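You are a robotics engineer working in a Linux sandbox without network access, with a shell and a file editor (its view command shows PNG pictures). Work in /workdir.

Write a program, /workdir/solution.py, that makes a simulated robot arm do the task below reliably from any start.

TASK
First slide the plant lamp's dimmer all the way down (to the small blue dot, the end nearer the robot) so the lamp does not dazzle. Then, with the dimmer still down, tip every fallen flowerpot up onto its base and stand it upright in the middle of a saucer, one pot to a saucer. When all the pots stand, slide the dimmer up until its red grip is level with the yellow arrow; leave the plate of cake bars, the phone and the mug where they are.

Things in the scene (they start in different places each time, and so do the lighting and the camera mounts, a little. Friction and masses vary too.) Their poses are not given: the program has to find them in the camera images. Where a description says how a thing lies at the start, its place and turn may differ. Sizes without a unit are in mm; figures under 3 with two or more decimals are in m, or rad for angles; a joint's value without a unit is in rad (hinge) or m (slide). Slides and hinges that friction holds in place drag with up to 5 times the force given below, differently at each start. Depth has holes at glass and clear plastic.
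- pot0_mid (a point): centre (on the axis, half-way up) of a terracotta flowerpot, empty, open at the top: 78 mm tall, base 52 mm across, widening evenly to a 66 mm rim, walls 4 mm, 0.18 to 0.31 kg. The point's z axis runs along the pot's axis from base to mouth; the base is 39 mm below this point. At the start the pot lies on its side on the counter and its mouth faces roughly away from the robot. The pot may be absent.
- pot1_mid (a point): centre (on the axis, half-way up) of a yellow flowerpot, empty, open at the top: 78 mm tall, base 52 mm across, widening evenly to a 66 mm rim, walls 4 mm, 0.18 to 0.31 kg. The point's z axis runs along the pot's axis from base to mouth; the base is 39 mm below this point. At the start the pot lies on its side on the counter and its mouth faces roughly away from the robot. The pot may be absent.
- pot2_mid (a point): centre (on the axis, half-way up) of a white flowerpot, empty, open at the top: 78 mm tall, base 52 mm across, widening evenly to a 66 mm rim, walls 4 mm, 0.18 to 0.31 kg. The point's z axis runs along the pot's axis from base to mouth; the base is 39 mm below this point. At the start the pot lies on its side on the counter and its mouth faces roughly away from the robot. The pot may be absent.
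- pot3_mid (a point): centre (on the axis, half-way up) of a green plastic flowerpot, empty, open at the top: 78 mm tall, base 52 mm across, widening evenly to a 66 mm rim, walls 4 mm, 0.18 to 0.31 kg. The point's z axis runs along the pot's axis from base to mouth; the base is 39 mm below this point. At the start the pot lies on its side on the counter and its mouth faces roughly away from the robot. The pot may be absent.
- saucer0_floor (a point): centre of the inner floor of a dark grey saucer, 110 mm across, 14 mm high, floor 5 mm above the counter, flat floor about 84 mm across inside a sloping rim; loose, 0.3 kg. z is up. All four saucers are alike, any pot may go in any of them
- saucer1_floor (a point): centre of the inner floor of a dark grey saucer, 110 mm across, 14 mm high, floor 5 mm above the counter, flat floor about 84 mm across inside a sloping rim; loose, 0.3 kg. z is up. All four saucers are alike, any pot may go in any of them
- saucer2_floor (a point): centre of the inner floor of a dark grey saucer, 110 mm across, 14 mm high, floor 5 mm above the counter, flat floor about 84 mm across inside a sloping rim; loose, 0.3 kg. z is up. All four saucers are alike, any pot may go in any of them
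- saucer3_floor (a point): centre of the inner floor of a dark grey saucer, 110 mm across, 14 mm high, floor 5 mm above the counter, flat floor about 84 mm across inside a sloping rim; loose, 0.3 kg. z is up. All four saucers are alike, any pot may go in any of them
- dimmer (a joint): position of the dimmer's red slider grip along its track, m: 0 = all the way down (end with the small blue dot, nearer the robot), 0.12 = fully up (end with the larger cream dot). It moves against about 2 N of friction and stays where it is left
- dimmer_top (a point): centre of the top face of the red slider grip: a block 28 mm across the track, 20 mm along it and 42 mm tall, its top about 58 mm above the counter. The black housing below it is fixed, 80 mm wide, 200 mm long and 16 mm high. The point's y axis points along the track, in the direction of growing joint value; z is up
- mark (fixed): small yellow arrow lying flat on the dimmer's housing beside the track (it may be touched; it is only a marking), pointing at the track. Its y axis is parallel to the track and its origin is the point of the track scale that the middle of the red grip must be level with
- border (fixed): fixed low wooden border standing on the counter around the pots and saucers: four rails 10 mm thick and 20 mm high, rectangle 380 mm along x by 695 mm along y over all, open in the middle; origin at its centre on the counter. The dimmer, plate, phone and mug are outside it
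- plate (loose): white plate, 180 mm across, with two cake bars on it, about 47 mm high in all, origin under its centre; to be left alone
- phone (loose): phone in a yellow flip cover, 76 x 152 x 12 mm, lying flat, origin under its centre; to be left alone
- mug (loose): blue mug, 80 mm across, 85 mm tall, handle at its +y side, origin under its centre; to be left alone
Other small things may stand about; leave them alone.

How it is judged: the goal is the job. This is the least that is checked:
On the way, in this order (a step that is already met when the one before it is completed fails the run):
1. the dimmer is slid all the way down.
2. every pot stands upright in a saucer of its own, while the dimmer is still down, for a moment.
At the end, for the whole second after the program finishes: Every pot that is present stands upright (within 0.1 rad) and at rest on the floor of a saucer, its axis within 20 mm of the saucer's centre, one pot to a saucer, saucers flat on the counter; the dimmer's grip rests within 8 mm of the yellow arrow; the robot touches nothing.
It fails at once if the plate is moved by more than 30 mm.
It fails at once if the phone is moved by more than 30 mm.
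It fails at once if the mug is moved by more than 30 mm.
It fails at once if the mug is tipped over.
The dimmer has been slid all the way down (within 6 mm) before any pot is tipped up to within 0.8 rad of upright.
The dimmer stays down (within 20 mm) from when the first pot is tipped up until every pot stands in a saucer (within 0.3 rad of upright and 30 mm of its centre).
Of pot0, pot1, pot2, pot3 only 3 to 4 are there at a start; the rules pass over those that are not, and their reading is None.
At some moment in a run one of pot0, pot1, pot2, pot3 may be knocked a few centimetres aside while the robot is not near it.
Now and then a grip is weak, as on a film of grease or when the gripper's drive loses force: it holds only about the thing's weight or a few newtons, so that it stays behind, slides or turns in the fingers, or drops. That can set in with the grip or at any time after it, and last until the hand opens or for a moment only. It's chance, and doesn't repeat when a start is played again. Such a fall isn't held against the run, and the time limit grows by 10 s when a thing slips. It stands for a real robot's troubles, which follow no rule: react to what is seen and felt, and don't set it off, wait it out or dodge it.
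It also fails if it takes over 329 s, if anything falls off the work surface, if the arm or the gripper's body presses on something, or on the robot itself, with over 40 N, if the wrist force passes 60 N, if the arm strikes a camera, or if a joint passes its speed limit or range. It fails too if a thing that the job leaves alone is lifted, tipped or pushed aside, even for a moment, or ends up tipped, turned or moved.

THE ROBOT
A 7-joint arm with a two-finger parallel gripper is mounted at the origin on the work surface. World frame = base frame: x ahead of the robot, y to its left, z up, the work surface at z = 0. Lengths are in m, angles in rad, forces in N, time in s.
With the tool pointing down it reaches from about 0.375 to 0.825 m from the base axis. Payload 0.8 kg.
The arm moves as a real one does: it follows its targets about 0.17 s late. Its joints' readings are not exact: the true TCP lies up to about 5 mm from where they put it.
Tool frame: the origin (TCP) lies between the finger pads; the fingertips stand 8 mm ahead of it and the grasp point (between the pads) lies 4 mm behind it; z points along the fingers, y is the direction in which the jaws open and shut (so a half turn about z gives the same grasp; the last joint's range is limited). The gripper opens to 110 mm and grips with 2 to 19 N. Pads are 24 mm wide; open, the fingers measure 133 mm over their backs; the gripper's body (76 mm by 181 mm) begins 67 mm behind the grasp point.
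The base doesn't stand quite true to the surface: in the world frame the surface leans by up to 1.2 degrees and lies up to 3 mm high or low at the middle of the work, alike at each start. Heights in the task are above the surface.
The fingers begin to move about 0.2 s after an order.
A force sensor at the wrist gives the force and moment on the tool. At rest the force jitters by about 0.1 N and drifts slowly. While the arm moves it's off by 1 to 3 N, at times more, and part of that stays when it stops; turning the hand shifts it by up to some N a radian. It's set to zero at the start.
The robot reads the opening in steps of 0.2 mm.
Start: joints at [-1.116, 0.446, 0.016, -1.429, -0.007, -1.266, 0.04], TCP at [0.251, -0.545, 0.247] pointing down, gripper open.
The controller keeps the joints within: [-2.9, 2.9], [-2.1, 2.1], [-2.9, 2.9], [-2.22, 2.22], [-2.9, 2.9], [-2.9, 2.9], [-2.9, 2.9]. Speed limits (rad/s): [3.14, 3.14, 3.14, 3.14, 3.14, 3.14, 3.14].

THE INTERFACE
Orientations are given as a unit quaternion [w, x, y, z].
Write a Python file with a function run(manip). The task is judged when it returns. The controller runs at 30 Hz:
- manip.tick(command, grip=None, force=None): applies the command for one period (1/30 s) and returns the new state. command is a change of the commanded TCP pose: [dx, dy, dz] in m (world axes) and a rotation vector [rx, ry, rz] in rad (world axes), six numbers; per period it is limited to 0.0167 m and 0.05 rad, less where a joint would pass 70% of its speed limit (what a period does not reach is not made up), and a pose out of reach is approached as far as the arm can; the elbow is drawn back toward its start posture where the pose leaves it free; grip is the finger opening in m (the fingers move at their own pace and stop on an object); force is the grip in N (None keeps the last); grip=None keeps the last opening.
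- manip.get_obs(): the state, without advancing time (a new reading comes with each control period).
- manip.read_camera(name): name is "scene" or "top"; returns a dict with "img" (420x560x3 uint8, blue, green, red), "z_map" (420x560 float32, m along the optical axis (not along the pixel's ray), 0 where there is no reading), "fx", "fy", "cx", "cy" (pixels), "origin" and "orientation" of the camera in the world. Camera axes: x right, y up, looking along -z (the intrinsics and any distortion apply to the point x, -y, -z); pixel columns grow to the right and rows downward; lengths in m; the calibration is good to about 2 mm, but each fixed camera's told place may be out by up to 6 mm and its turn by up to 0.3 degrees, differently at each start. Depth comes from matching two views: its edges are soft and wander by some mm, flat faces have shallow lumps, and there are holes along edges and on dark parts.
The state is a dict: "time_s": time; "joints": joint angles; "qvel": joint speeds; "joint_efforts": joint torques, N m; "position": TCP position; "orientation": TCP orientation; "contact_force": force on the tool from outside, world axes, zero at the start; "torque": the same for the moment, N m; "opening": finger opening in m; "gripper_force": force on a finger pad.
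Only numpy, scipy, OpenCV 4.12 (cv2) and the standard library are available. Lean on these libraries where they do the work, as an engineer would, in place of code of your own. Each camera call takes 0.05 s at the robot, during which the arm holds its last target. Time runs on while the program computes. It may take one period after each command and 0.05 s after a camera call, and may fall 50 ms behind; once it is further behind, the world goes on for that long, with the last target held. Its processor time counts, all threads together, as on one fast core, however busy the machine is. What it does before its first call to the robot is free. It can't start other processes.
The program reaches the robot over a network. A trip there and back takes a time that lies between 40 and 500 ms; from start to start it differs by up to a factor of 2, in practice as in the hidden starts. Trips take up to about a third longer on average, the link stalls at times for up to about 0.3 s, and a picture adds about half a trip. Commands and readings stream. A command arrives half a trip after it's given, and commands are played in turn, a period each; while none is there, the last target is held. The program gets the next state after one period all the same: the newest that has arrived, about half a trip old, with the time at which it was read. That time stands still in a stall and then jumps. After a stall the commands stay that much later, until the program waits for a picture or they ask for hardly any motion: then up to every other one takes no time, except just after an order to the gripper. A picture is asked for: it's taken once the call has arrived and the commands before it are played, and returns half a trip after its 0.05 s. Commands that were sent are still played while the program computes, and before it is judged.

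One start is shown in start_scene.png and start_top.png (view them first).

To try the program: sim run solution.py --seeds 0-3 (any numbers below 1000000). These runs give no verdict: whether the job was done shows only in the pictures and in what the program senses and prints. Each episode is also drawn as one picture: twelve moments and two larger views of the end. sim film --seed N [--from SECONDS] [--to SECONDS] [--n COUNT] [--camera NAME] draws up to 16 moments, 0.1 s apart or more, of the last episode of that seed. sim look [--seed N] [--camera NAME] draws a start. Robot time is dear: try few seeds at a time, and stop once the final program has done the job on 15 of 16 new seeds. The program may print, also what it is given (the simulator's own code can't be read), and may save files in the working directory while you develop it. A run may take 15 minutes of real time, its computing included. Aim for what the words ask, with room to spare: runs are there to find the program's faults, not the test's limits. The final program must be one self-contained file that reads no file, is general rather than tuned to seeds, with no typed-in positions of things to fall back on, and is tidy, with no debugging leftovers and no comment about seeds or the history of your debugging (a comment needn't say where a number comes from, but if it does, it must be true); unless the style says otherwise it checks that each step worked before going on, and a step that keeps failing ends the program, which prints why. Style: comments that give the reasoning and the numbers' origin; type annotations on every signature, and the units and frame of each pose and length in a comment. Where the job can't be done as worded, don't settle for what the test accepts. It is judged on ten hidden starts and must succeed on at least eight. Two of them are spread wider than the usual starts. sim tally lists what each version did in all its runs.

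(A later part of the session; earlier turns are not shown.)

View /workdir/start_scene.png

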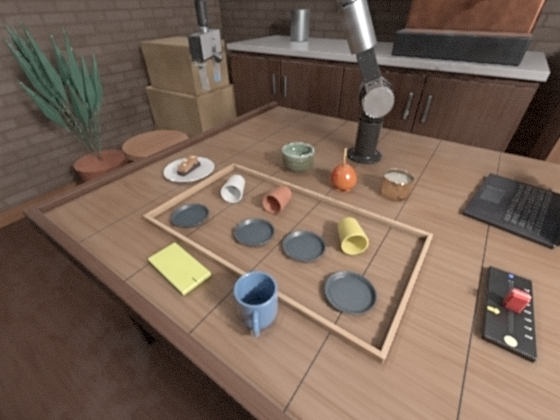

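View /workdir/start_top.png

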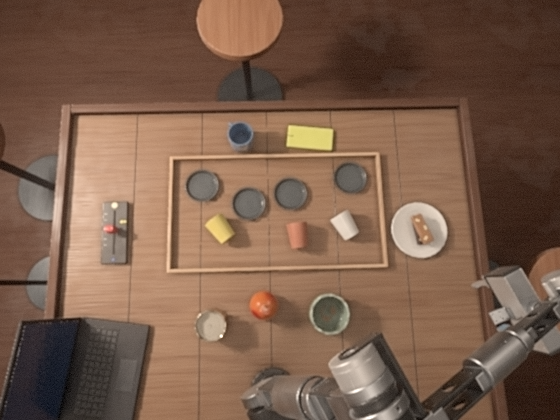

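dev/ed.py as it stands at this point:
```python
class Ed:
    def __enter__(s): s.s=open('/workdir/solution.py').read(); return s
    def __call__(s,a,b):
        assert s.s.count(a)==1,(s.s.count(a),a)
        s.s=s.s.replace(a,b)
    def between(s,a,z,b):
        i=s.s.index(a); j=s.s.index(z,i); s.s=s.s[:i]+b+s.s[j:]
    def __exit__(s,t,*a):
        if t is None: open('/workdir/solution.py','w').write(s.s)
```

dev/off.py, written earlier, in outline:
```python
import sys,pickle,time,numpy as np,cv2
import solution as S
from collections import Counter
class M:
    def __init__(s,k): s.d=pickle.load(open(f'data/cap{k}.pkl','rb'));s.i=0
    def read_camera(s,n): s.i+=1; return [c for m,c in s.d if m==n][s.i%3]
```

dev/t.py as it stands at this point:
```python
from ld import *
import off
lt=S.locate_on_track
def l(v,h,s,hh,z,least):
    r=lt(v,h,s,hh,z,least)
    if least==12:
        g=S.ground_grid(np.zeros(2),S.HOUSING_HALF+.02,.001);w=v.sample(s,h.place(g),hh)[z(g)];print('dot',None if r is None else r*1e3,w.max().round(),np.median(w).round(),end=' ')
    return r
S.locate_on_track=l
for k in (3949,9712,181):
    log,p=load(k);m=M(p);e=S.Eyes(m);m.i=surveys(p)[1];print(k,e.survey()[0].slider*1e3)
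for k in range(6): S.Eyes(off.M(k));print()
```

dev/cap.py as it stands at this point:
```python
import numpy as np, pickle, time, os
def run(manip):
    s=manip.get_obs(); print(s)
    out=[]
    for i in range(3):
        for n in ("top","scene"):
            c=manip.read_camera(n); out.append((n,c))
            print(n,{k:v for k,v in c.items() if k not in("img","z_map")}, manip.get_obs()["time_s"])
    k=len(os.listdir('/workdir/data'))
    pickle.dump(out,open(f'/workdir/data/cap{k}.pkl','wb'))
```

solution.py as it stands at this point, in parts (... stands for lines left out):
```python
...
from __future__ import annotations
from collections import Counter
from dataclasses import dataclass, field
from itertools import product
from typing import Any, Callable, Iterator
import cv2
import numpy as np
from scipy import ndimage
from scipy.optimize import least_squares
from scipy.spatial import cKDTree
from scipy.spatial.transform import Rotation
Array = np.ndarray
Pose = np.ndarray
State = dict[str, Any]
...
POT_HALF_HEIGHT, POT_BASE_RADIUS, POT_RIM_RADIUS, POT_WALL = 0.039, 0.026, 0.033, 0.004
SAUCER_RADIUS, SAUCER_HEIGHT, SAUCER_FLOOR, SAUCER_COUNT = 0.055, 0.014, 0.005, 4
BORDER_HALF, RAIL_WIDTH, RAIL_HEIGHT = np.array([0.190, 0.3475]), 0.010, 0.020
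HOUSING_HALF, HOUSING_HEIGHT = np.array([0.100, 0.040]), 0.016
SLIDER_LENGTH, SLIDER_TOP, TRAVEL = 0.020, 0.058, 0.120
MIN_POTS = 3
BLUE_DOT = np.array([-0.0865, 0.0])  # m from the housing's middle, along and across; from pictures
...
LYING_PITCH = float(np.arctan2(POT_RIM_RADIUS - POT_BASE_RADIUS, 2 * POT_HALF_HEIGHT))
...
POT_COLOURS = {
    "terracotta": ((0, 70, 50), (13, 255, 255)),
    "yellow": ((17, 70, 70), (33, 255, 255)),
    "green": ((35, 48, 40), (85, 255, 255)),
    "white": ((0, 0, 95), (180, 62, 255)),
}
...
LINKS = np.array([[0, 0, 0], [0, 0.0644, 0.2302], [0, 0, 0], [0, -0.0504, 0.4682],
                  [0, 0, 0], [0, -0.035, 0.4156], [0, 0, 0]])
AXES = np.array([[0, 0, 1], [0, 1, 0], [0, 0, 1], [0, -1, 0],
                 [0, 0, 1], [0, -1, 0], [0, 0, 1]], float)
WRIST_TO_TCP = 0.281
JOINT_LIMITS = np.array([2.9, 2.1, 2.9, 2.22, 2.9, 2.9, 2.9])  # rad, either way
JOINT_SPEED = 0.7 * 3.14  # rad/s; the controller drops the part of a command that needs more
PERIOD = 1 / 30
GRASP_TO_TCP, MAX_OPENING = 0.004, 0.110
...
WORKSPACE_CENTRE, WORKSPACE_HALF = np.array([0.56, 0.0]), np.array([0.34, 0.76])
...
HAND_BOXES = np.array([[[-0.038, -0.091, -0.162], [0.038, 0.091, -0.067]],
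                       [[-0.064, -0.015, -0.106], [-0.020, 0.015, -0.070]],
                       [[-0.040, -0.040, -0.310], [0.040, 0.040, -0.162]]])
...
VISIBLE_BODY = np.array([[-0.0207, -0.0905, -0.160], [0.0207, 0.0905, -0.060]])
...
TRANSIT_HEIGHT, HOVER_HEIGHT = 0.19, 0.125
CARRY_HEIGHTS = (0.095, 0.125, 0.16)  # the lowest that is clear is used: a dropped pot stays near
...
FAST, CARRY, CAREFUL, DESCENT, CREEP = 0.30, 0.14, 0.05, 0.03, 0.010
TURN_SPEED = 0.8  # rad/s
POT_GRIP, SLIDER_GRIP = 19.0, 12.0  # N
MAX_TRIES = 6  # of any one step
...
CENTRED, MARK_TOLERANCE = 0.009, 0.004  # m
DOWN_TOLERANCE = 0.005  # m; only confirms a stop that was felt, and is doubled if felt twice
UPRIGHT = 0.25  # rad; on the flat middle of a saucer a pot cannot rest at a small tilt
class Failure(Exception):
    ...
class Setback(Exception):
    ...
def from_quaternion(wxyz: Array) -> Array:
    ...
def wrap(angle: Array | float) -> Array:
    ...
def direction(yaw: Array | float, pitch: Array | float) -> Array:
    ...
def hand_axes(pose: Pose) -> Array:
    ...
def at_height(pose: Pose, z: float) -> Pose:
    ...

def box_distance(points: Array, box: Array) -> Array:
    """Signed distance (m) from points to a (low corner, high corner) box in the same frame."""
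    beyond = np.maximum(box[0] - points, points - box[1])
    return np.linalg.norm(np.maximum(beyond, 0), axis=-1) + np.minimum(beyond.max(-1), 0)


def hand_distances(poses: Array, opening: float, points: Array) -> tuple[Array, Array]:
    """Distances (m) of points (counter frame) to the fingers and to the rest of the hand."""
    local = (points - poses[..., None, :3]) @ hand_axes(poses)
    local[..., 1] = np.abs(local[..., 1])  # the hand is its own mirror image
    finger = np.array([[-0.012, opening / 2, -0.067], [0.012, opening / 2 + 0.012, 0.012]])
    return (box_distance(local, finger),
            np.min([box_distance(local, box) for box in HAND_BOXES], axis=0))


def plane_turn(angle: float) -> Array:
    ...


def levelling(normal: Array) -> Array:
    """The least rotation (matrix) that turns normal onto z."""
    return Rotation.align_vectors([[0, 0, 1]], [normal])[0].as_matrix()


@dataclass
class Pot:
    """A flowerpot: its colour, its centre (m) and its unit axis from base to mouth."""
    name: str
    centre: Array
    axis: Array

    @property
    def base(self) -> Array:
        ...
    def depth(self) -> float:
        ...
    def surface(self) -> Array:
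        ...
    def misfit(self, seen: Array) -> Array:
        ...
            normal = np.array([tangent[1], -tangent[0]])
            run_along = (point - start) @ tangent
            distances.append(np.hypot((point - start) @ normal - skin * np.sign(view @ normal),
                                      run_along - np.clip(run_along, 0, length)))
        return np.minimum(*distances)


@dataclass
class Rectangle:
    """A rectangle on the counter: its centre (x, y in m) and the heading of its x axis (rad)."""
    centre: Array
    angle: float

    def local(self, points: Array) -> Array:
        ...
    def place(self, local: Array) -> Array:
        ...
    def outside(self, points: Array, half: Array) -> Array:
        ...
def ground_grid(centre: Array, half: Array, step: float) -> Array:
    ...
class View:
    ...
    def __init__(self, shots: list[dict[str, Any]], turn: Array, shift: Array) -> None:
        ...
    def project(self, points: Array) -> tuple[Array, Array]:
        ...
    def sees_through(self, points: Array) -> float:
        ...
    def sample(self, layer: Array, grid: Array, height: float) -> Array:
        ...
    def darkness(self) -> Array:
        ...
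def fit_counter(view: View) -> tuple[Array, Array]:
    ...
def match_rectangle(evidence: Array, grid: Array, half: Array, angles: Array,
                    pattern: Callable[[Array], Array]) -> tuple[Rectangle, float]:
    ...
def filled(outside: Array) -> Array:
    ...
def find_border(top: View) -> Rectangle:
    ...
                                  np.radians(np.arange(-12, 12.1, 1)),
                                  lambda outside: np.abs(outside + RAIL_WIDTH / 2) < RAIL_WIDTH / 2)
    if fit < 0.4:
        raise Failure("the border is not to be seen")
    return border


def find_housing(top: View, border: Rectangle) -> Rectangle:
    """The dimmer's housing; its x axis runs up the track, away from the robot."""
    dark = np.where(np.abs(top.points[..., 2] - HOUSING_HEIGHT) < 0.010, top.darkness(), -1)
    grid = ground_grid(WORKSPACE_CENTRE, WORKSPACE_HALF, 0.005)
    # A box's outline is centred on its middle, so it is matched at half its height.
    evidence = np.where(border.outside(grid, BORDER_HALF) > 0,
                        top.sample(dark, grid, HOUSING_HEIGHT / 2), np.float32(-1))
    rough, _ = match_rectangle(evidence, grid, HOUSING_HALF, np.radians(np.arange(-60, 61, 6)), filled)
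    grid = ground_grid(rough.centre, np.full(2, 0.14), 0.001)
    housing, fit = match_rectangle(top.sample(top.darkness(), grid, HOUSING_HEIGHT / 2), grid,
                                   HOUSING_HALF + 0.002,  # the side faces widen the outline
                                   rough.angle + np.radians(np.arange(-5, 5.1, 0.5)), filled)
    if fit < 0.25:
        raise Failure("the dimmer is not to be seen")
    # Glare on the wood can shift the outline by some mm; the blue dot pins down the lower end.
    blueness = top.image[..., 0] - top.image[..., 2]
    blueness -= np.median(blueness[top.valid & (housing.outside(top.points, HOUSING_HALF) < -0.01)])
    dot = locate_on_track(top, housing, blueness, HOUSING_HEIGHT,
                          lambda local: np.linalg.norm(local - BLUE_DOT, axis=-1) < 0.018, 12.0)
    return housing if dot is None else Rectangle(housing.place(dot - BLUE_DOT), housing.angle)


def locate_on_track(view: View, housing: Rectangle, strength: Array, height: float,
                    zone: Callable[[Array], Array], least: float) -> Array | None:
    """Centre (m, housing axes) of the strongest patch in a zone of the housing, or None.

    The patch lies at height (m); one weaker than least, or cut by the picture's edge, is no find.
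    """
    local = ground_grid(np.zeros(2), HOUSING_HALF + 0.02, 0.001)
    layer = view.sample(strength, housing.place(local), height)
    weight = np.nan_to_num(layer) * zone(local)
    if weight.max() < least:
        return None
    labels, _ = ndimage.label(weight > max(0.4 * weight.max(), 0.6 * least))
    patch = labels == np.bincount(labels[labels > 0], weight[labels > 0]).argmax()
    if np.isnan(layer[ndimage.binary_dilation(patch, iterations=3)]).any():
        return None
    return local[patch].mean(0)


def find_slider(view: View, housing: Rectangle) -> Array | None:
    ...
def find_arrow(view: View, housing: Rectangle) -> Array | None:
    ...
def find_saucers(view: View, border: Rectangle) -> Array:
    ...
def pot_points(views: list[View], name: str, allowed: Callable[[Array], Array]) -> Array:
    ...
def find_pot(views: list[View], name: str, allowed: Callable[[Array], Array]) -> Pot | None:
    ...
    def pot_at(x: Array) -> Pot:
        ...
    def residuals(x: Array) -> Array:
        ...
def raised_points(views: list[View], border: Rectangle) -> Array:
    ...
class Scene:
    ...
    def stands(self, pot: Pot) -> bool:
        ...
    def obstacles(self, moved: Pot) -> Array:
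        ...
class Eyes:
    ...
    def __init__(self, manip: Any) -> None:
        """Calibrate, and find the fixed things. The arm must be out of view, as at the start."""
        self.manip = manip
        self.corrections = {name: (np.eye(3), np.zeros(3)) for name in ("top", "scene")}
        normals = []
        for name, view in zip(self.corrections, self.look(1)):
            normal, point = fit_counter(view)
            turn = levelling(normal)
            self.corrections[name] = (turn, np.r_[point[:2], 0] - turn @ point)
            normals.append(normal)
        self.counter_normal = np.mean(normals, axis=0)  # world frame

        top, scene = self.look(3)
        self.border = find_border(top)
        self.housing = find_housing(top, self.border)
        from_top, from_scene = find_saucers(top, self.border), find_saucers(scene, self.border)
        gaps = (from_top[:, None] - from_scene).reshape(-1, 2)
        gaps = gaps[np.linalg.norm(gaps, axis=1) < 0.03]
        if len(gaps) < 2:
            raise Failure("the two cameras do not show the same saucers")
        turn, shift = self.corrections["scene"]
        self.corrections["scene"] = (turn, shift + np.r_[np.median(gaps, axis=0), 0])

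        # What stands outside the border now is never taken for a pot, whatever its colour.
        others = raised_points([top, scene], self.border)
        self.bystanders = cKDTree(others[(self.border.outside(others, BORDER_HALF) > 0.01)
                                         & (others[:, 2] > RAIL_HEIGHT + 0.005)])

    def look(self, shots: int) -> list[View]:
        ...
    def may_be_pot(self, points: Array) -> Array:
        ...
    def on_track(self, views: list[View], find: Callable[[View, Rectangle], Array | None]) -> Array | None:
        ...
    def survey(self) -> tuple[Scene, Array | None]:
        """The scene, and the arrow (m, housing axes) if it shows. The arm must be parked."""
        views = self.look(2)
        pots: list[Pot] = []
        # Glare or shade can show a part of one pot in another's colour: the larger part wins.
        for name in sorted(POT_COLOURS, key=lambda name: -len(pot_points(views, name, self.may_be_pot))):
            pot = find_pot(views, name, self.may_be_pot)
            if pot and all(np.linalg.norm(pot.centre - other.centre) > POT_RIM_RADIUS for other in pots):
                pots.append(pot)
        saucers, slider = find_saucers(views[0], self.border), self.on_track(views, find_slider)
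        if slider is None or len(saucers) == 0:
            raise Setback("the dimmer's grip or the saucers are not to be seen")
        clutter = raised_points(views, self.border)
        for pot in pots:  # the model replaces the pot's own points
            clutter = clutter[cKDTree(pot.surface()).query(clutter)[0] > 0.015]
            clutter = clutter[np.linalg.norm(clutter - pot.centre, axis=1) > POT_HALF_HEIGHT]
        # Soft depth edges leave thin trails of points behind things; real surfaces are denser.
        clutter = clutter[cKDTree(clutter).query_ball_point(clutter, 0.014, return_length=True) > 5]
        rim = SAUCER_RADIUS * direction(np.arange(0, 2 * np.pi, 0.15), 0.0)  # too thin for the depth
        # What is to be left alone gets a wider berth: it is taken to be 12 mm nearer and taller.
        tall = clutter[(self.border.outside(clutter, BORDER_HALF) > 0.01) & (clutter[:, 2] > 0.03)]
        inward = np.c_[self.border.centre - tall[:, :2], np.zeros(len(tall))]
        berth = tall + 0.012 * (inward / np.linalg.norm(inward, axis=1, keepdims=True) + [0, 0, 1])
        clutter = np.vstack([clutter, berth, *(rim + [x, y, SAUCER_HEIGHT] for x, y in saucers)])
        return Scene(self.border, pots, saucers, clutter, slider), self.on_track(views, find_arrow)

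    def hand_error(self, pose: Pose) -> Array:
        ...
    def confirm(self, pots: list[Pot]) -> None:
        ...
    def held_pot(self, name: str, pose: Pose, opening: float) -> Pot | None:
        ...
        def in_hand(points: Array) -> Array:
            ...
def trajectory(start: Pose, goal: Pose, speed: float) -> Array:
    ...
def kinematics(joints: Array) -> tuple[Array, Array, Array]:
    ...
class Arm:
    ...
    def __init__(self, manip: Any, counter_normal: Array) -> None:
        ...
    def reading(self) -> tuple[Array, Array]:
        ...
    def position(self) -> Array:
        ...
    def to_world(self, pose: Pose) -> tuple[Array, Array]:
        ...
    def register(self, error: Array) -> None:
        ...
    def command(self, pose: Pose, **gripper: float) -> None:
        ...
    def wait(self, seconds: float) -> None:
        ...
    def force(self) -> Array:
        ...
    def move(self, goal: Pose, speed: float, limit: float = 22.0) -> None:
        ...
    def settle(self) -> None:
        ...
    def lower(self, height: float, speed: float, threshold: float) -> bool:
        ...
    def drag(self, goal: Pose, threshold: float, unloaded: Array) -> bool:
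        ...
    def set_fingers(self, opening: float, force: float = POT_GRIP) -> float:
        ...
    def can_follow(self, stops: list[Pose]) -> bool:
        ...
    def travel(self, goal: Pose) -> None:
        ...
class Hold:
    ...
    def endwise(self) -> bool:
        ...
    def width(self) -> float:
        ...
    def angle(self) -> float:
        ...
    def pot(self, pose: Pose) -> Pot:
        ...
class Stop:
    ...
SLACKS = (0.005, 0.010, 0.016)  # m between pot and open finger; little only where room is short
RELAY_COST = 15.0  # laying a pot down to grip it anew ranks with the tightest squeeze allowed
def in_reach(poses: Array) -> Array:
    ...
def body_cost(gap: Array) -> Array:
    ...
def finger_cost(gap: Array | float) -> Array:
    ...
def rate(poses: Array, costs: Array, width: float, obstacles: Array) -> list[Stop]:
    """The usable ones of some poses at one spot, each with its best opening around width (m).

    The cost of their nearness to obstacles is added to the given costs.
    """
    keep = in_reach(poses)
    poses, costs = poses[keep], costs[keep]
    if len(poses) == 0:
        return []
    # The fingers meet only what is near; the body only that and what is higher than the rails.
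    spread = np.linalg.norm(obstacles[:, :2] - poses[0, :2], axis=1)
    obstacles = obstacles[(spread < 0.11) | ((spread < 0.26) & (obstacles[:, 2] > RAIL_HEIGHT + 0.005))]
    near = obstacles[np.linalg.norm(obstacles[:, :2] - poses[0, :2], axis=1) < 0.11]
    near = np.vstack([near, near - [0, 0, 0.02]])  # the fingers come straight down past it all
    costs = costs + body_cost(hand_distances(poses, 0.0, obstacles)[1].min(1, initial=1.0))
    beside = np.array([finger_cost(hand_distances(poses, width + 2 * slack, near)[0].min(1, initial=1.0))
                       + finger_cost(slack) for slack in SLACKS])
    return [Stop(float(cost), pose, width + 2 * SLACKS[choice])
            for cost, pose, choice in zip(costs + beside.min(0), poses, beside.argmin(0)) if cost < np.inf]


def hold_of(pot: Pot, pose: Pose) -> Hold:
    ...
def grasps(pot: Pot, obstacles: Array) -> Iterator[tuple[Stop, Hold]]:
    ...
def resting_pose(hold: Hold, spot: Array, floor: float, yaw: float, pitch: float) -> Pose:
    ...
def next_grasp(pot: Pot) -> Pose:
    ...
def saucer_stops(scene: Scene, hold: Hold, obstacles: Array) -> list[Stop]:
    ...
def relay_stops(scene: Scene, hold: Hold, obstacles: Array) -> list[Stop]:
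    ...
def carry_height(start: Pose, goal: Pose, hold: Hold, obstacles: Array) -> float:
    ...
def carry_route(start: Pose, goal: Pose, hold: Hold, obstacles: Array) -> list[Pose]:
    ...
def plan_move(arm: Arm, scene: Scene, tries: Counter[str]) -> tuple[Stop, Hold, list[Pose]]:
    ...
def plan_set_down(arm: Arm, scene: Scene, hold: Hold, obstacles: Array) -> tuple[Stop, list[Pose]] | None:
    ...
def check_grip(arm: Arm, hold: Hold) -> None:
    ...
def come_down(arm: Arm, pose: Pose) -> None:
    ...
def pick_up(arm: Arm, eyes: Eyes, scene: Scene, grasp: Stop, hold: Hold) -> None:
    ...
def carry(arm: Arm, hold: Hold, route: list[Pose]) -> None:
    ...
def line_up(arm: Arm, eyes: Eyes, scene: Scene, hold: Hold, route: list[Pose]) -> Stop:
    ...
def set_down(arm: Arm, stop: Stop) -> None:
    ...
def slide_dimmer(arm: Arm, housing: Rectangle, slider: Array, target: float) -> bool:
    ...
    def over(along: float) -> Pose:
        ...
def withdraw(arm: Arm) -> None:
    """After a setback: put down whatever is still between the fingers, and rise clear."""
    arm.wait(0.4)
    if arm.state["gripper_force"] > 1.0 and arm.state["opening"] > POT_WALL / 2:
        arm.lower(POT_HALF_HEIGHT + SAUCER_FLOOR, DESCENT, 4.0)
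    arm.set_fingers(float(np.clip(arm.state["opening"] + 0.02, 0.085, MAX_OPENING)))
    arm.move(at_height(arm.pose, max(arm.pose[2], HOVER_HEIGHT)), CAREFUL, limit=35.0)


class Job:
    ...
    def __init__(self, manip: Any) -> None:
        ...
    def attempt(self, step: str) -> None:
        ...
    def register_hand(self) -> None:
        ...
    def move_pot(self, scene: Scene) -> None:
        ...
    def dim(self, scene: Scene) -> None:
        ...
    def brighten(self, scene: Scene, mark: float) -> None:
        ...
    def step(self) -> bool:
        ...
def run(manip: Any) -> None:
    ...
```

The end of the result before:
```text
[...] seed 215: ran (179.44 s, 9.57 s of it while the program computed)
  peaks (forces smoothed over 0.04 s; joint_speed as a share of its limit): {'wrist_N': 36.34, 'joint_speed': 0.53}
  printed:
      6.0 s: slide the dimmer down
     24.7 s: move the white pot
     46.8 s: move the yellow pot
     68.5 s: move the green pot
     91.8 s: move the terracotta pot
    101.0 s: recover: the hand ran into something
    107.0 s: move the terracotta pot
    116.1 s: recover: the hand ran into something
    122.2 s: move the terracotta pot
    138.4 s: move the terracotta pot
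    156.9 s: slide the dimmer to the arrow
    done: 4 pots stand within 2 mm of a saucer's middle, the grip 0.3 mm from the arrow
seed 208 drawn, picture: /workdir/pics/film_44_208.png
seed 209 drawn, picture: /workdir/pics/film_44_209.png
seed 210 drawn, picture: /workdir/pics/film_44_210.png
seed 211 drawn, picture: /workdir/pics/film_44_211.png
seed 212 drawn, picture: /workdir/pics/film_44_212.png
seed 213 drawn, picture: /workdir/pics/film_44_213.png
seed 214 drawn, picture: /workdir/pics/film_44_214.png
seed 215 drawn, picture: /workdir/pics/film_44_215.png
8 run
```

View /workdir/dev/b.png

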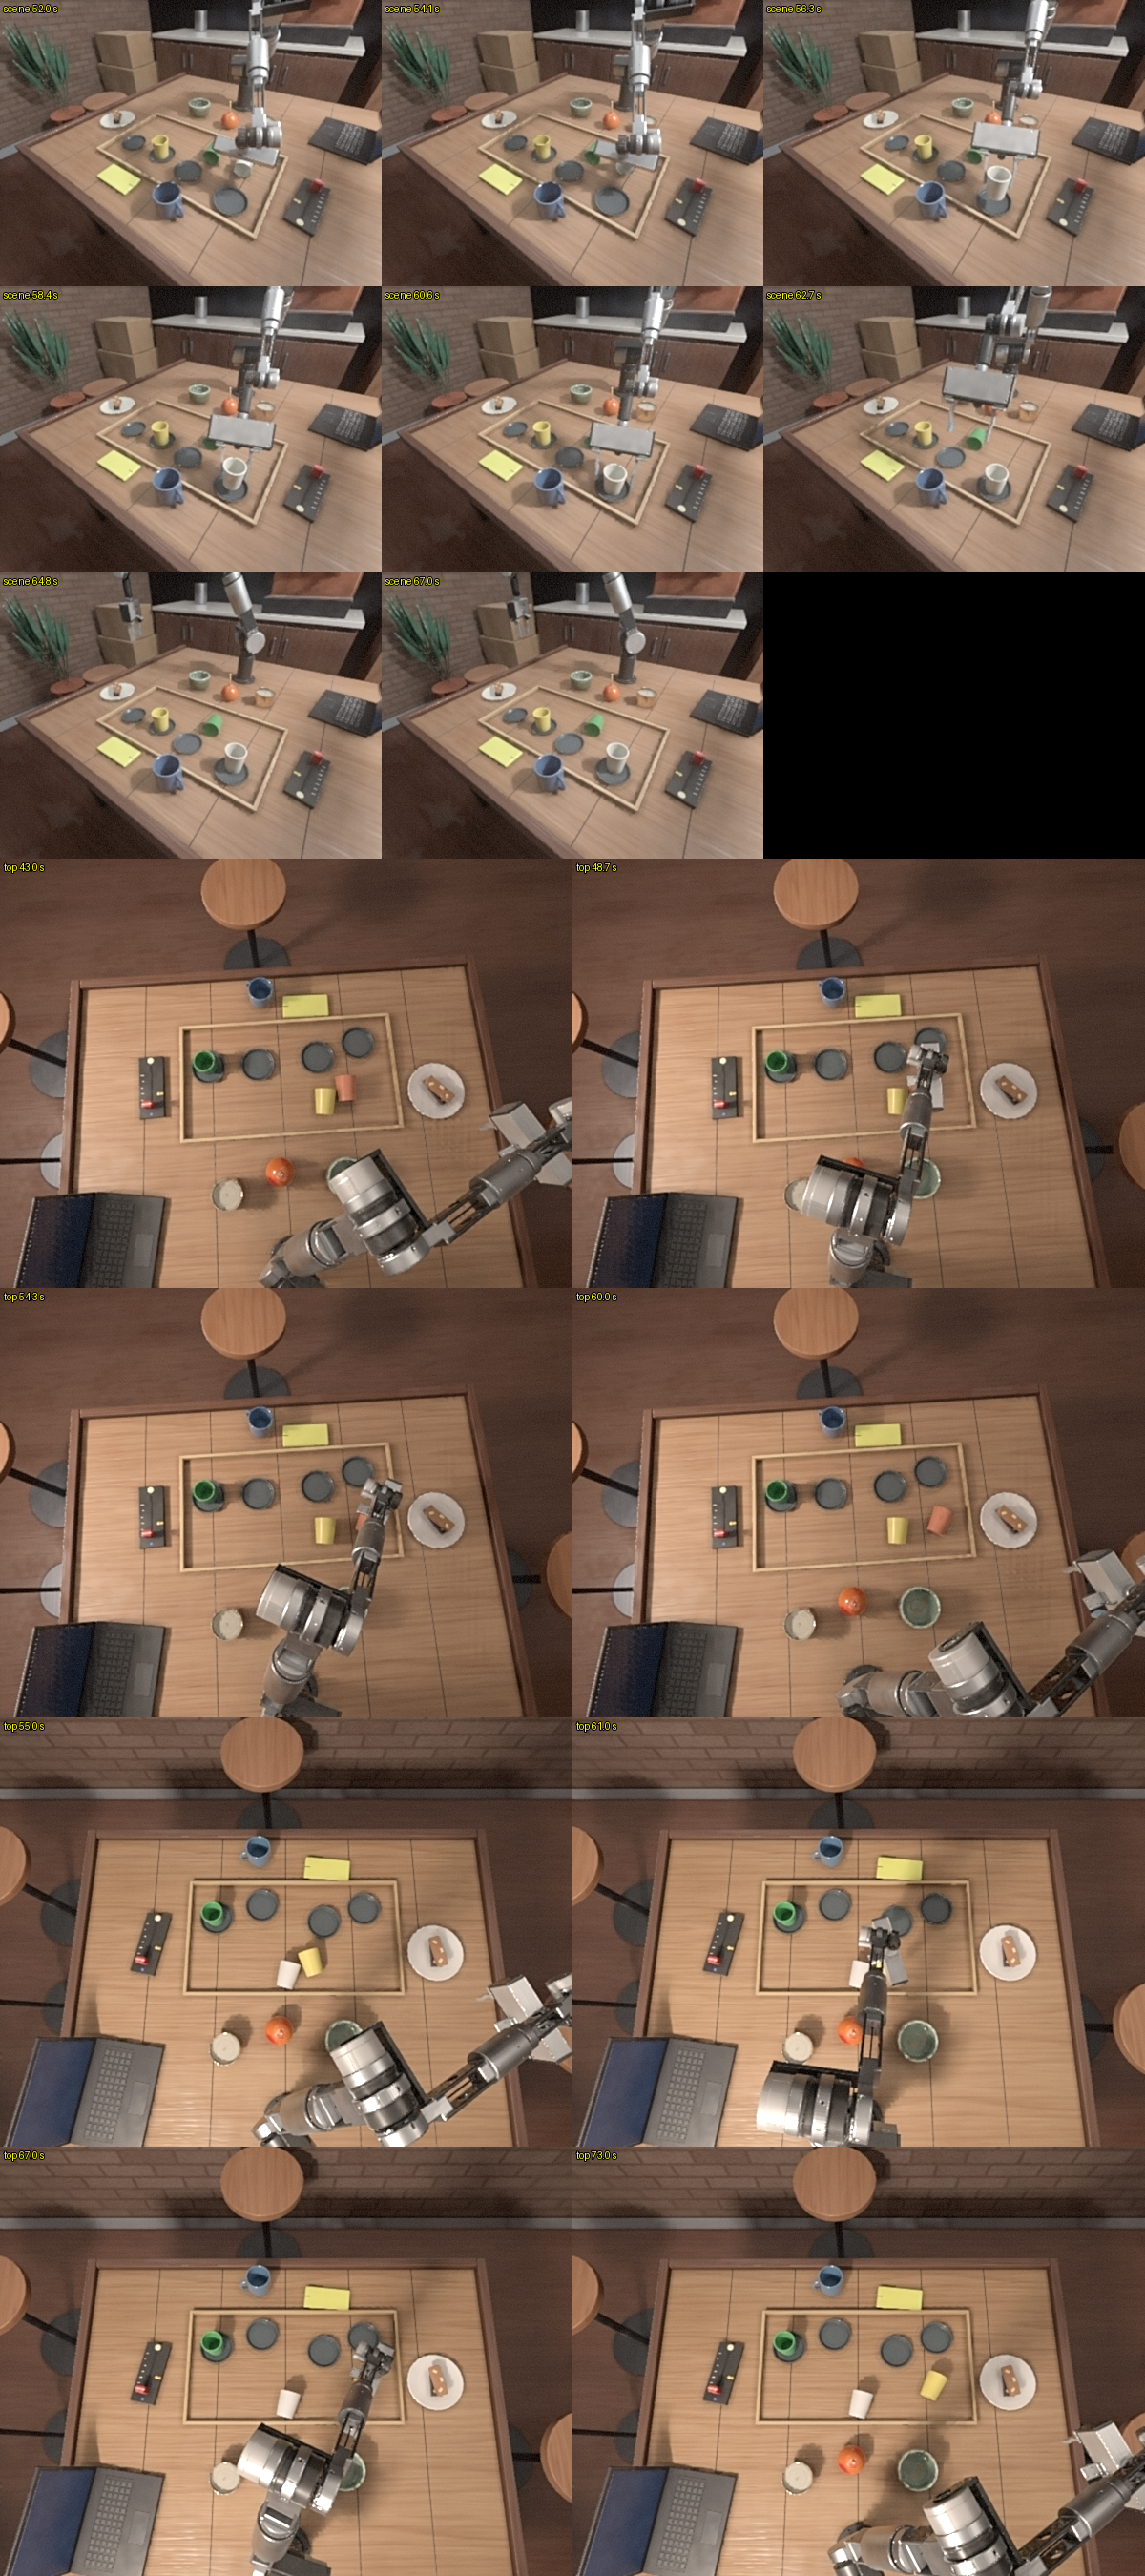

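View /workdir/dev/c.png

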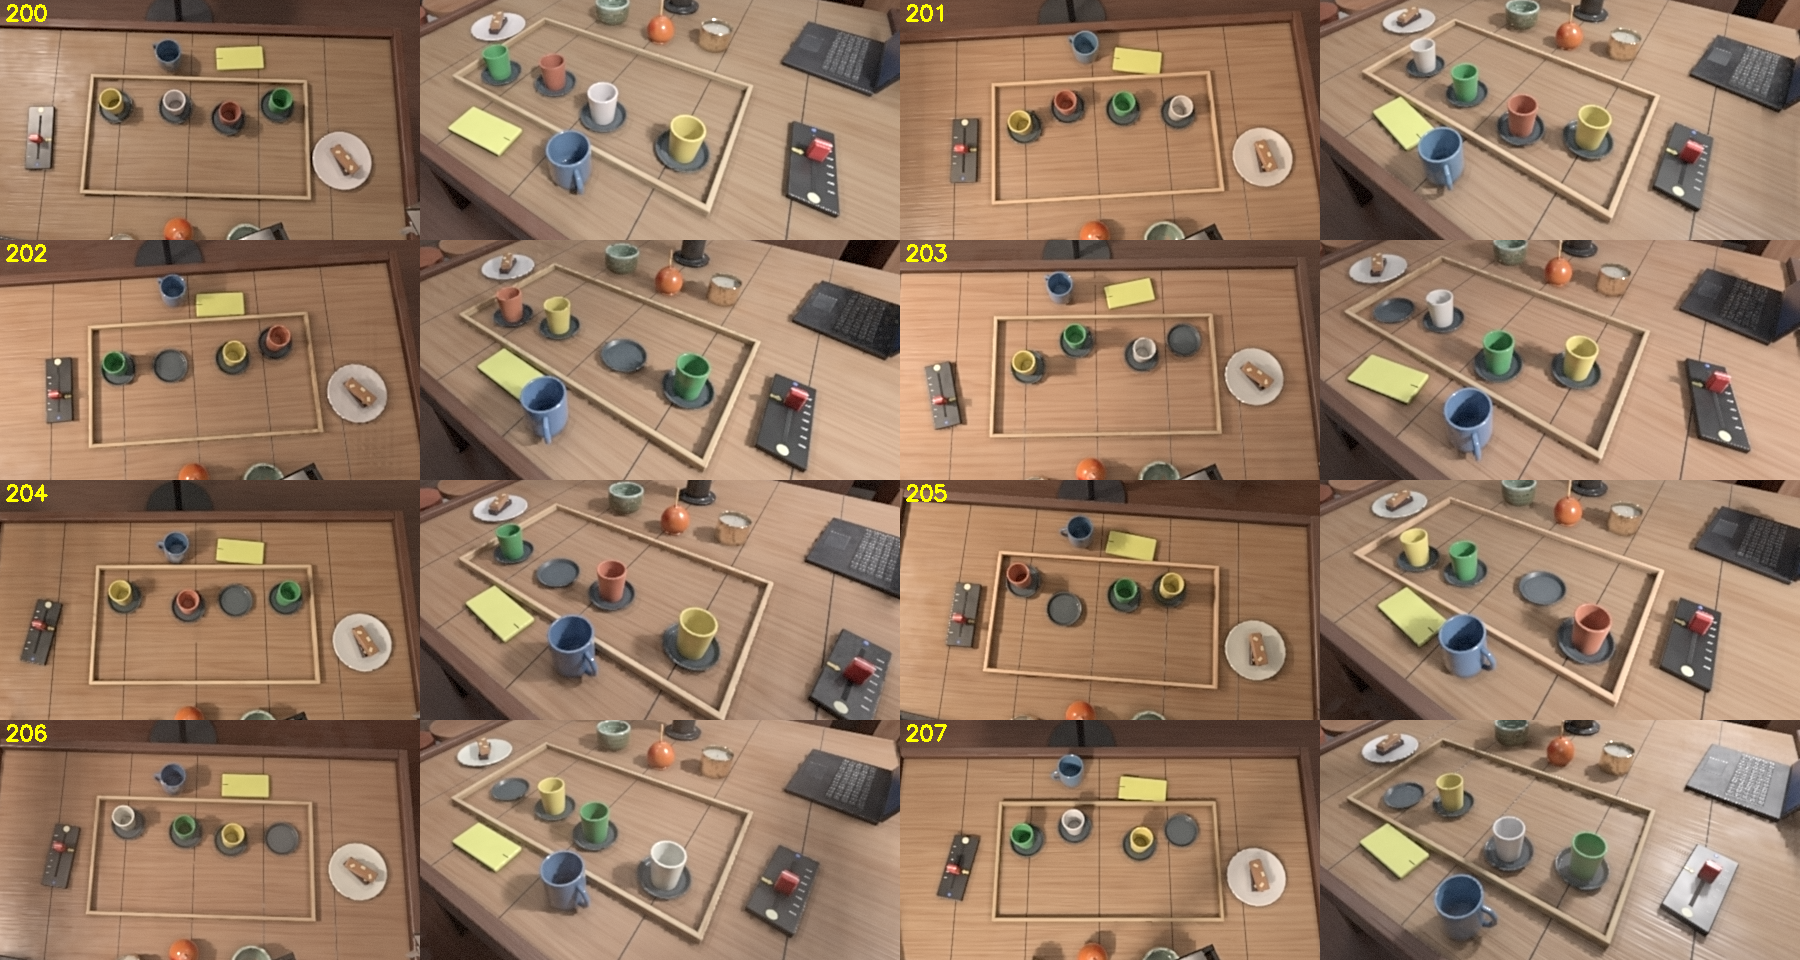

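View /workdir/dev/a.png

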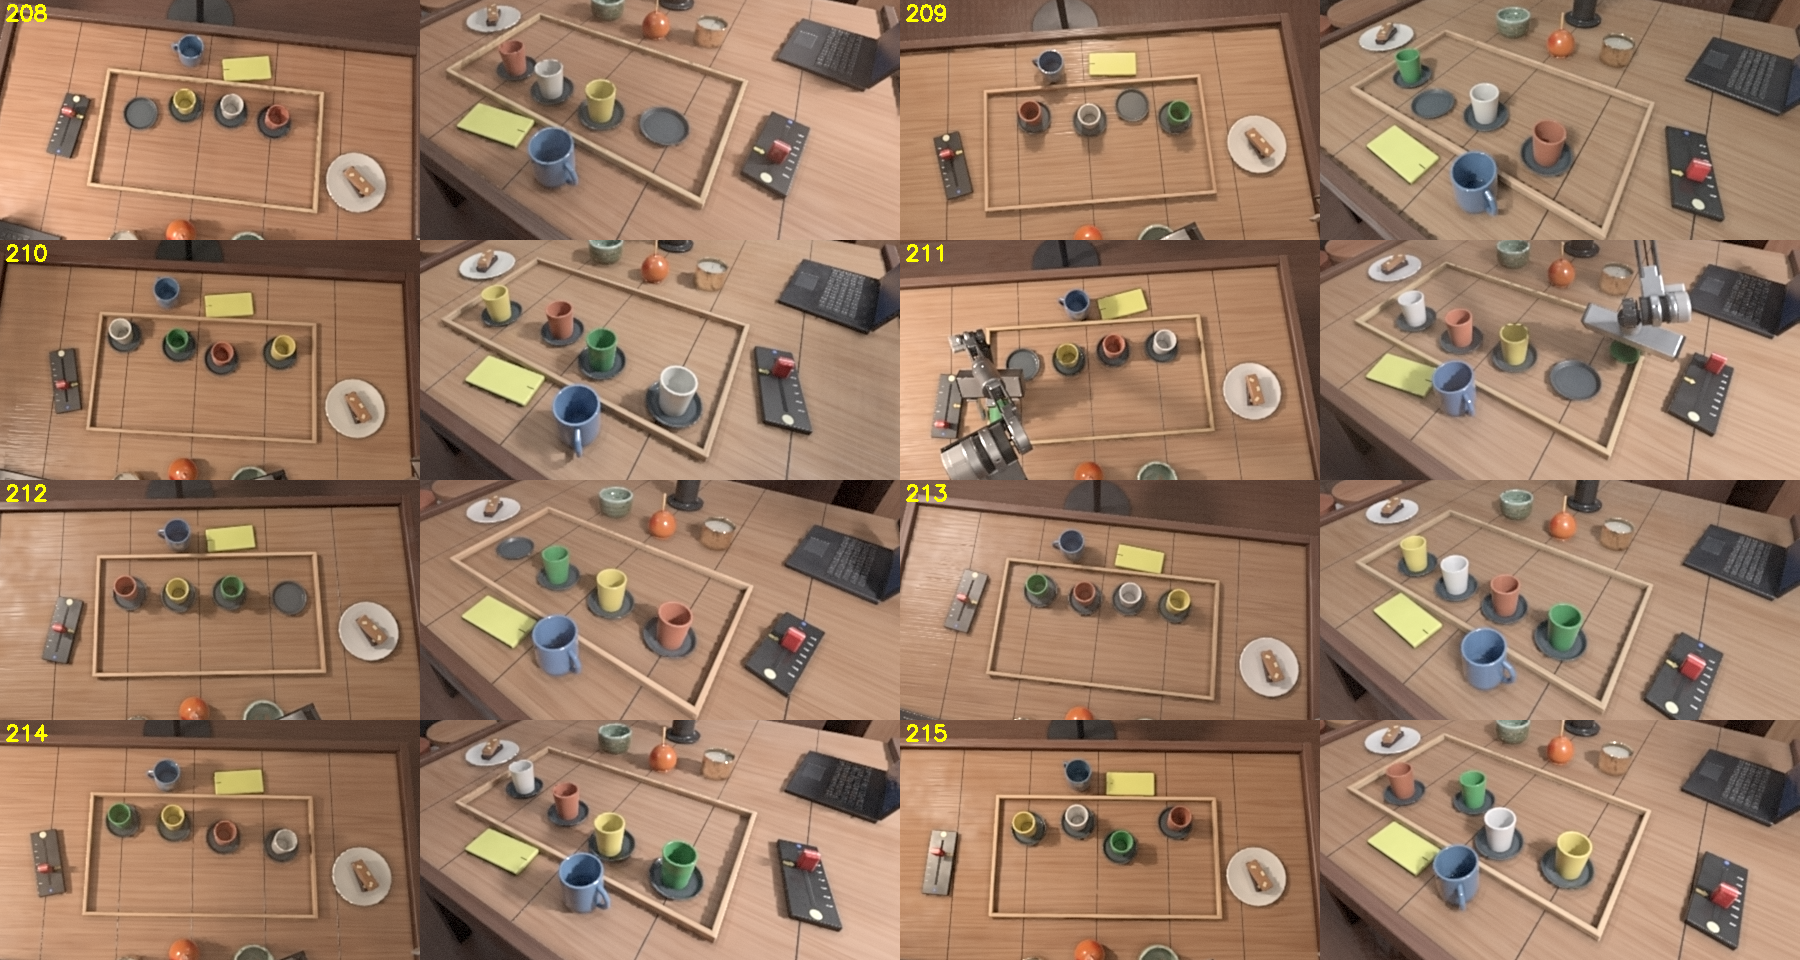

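```bash
cd /workdir; sim film --seed 211 --from 91 --to 98 --n 4 --camera top; cp solution.py dev/v_prev.py; cd dev; python3 - <<'E'
from ed import Ed
with Ed() as r:
    r('''def hand_distances(poses: Array, opening: float, points: Array) -> tuple[Array, Array]:
    """Distances (m) of points (counter frame) to the fingers and to the rest of the hand."""
''','''def hand_distances(poses: Array, opening: float, points: Array, closing: bool = False) -> tuple[Array, Array]:
    """Distances (m) of points (counter frame) to the fingers and to the rest of the hand.

    With closing, the fingers take up all the room that they sweep as they close from opening (m).
    """
''')
    r('''    finger = np.array([[-0.012, opening / 2, -0.067], [0.012, opening / 2 + 0.012, 0.012]])
''','''    finger = np.array([[-0.012, 0.0 if closing else opening / 2, -0.067],
                       [0.012, opening / 2 + 0.012, 0.012]])
''')
    r('''    beside = np.array([finger_cost(hand_distances(poses, width + 2 * slack, near)[0].min(1, initial=1.0))
                       + finger_cost(slack) for slack in SLACKS])
''','''    # Nothing may lie between the fingers either, or they would clamp a rail along with the pot.
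    beside = np.array([finger_cost(slack) + finger_cost(
        hand_distances(poses, width + 2 * slack, near, closing=True)[0].min(1, initial=1.0))
        for slack in SLACKS])
''')
    r.between("        clutter = raised_points(views, self.border)\n        for pot","        return Scene(",'''        clutter = find_clutter(views, self.border, pots, saucers)
''')
    r('''@dataclass
class Scene:''','''def find_clutter(views: list[View], border: Rectangle, pots: list[Pot], saucers: Array) -> Array:
    """Points (m) on everything but the pots that the hand has to keep clear of."""
    points = raised_points(views, border)
    for pot in pots:
        points = points[cKDTree(pot.surface()).query(points)[0] > 0.015]
        points = points[np.linalg.norm(points - pot.centre, axis=1) > POT_HALF_HEIGHT]
    # Soft depth edges leave thin trails of points behind things; real surfaces are denser.
    points = points[cKDTree(points).query_ball_point(points, 0.014, return_length=True) > 5]
    # What is to be left alone gets a wider berth: it is taken to be 12 mm nearer and taller.
    tall = points[(border.outside(points, BORDER_HALF) > 0.01) & (points[:, 2] > 0.03)]
    inward = np.c_[border.centre - tall[:, :2], np.zeros(len(tall))]
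    berth = tall + 0.012 * (inward / np.linalg.norm(inward, axis=1, keepdims=True) + [0, 0, 1])
    # Saucer rims are too thin for the depth and a rail may be hidden by a pot: both are drawn in.
    rim = SAUCER_RADIUS * direction(np.arange(0, 2 * np.pi, 0.15), 0.0)
    corners = (BORDER_HALF - RAIL_WIDTH) * np.array([[1, 1], [1, -1], [-1, -1], [-1, 1]])
    rails = border.place(np.linspace(corners, np.roll(corners, 1, axis=0), 80).reshape(-1, 2))
    return np.vstack([points, berth, np.c_[rails, np.full(len(rails), RAIL_HEIGHT)],
                      *(rim + [x, y, SAUCER_HEIGHT] for x, y in saucers)])


@dataclass
class Scene:''')
    r('''        saucers, slider = find_saucers(views[0], self.border), self.on_track(views, find_slider)
''','''        saucers, slider = find_saucers(views[0], self.border), self.on_track(views, find_slider)
        if len(saucers) < SAUCER_COUNT:  # glare can hide one from above
            missed = [centre for centre in find_saucers(views[1], self.border)
                      if (np.linalg.norm(saucers - centre, axis=1) > SAUCER_RADIUS).all()]
            saucers = np.vstack([saucers, *missed])[:SAUCER_COUNT]
''')
    r('''    arm.move(at_height(arm.pose, max(arm.pose[2], HOVER_HEIGHT)), CAREFUL, limit=35.0)
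''','''    # Straight up is free, and a force that ends on the way must not count as a new collision.
    arm.move(at_height(arm.pose, max(arm.pose[2], HOVER_HEIGHT)), CAREFUL, limit=np.inf)
''')
    r.between("def find_housing","def locate_on_track",'''def find_housing(view: View, border: Rectangle) -> tuple[Rectangle, float]:
    """The dimmer's housing, its x axis up the track (away from the robot), and how well it fits."""
    dark = view.darkness()
    raised = np.where(np.abs(view.points[..., 2] - HOUSING_HEIGHT) < 0.010, dark, -1)
    grid = ground_grid(WORKSPACE_CENTRE, WORKSPACE_HALF, 0.005)
    # A box's outline is centred on its middle, so it is matched at half its height.
    evidence = np.where(border.outside(grid, BORDER_HALF) > 0,
                        view.sample(raised, grid, HOUSING_HEIGHT / 2), np.float32(-1))
    rough, _ = match_rectangle(evidence, grid, HOUSING_HALF, np.radians(np.arange(-60, 61, 6)), filled)
    grid = ground_grid(rough.centre, np.full(2, 0.14), 0.001)
    housing, fit = match_rectangle(view.sample(dark, grid, HOUSING_HEIGHT / 2), grid,
                                   HOUSING_HALF + 0.002,  # the side faces widen the outline
                                   rough.angle + np.radians(np.arange(-5, 5.1, 0.5)), filled)
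    # Glare on the wood can shift the outline by some mm; the blue dot pins down the lower end.
    blueness = view.image[..., 0] - view.image[..., 2]
    blueness -= np.nanmedian(view.sample(blueness, housing.place(ground_grid(
        np.zeros(2), HOUSING_HALF - 0.01, 0.005)), HOUSING_HEIGHT))
    dot = locate_on_track(view, housing, blueness, HOUSING_HEIGHT,
                          lambda local: np.linalg.norm(local - BLUE_DOT, axis=-1) < 0.018, 12.0)
    if dot is not None:
        housing = Rectangle(housing.place(dot - BLUE_DOT), housing.angle)
    return housing, fit


''')
    r('''        self.housing = find_housing(top, self.border)
''','')
    r('''        # What stands outside the border now''','''        # The black housing can shine almost white, but toward one camera at a time.
        top, scene = self.look(3)
        self.housing, fit = max((find_housing(view, self.border) for view in (top, scene)),
                                key=lambda found: found[1])
        if fit < 0.25:
            raise Failure("the dimmer is not to be seen")

        # What stands outside the border now''')
    r('''        top, scene = self.look(3)
        self.border''','''        top, scene = self.look(2)
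        self.border''')
E
cd ..; cat > dev/cap.py <<'E'
import pickle
def run(manip):
    out=[(n,manip.read_camera(n)) for i in range(3) for n in ("top","scene")]
    k=int(out[0][1]['origin'][0]*1e7)%100000; print(k)
    pickle.dump(out,open(f'/workdir/data/cap{k}.pkl','wb'))
E
rm -f data/pic*; for s in 104 200 207 208 211 213 215; do sim run dev/cap.py --seeds $s | sed -n 4p; done | xargs
cat > dev/t.py <<'E'
from off import *
import glob,re
fh=S.find_housing
def f(v,b): r=fh(v,b);print(r[0].centre*1e3,round(r[0].angle,3),round(r[1],2),end=' | ');return r
S.find_housing=f
for g in sorted(glob.glob('data/cap*')):
    k=re.findall(r'\d+',g)[0];m=M(k);print(k,end=' ');e=S.Eyes(m);v=e.look(3);sc,a=e.survey()
    q=lambda x:None if x is None else (x*1e3).round(1)
    print('\n     slider',[q(S.find_slider(w,e.housing)) for w in v],'arrow',[q(S.find_arrow(w,e.housing)) for w in v],len(sc.pots),[len(S.find_saucers(w,e.border)) for w in v])
E
OMP_NUM_THREADS=1 python3 dev/t.py
```

```bash
cd /workdir; cp $(ls -t pics/part_*_211.png | head -1) dev/b.png
```

View /workdir/dev/b.png

```text
picture: /workdir/pics/part_6_211.png
39497 60017 6373 70259 63511 25429 9011
0 [509.536 431.489] -0.218 0.64 | [509.767 433.315] -0.218 0.66 | 
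     slider [array([36.6,  0.1]), array([33.7,  0.5])] arrow [array([ 30.2, -28.2]), array([ 27.5, -27.6])] 4 [4, 4]
1 [527.179 417.492] -0.14 0.65 | [527.796 412.453] -0.14 0.74 | 
     slider [array([11.7,  6. ]), array([7.3, 1. ])] arrow [array([ 15.9, -25.6]), array([ 14. , -27.6])] 4 [4, 4]
2 [555.236 420.952] -0.079 0.63 | [553.996 422.082] -0.07 0.68 | 
     slider [array([12.1, -0.8]), array([5.5, 0.4])] arrow [array([ -4.6, -27.1]), array([ -7.6, -27.4])] 3 [4, 4]
25429 [580.218 435.948] -0.148 0.62 | [582.479 432.28 ] -0.166 0.71 | 
     slider [array([-12.2,   3.2]), array([-12.3,   1. ])] arrow [array([ -2.3, -25.7]), array([ -2.2, -26.9])] 4 [4, 4]
3 [540.736 412.157] -0.052 0.65 | [540.037 411.665] -0.052 0.76 | 
     slider [array([44.6,  0.8]), array([39.3,  0.8])] arrow [array([ 37.1, -28.1]), array([ 34.8, -27.8])] 3 [4, 4]
39497 [481.138 507.188] -0.236 0.63 | [484.052 505.656] -0.236 0.7 | 
     slider [array([11.2,  2.6]), array([9.1, 1.5])] arrow [array([ -4. , -25.9]), array([ -2.8, -26.8])] 3 [4, 4]
4 [542.365 416.433] -0.209 0.63 | [541.385 414.518] -0.201 0.7 | 
     slider [array([17.4,  3.5]), array([10.9,  0.4])] arrow [array([ 19.7, -27.3]), array([ 16.5, -27.9])] 4 [4, 4]
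5 [528.499 441.678] 0.096 0.66 | [525.067 442.277] 0.105 0.68 | 
     slider [array([35.9, -2.2]), array([32.3, -0.1])] arrow [array([ 29.1, -28.2]), array([ 23.4, -27.3])] 4 [4, 4]
60017 [527.287 462.438] 0.052 0.62 | [528.703 460.031] 0.052 0.68 | 
     slider [array([12.8,  0.4]), array([12.9,  0.8])] arrow [array([-11.4, -24.6]), array([-12.9, -26.4])] 4 [4, 4]
63511 [494.159 443.542] -0.14 0.67 | [494.039 442.367] -0.14 0.68 | 
     slider [array([37.5,  0.6]), array([30.6,  1.3])] arrow [array([  0.8, -25.3]), array([ -2.6, -27.3])] 4 [4, 4]
6373 [522.392 444.05 ] -0.209 0.6 | [527.792 441.339] -0.209 0.67 | 
     slider [array([0.2, 2.4]), array([6.8, 0.2])] arrow [array([-17.9, -26.2]), None] 3 [4, 4]
70259 [543.125 419.499] -0.14 0.7 | [544.653 419.3  ] -0.14 0.7 | 
     slider [array([18.2,  3. ]), array([15.6,  0.7])] arrow [array([ 32.6, -26.5]), array([ 31.3, -27.6])] 3 [4, 4]
9011 [526.038 491.284] -0.07 0.57 | [530.227 484.932] -0.07 0.69 | 
     slider [array([1.1, 0.9]), array([2. , 0.9])] arrow [array([ 22.3, -22.7]), array([ 20.4, -27.1])] 4 [4, 4]
```

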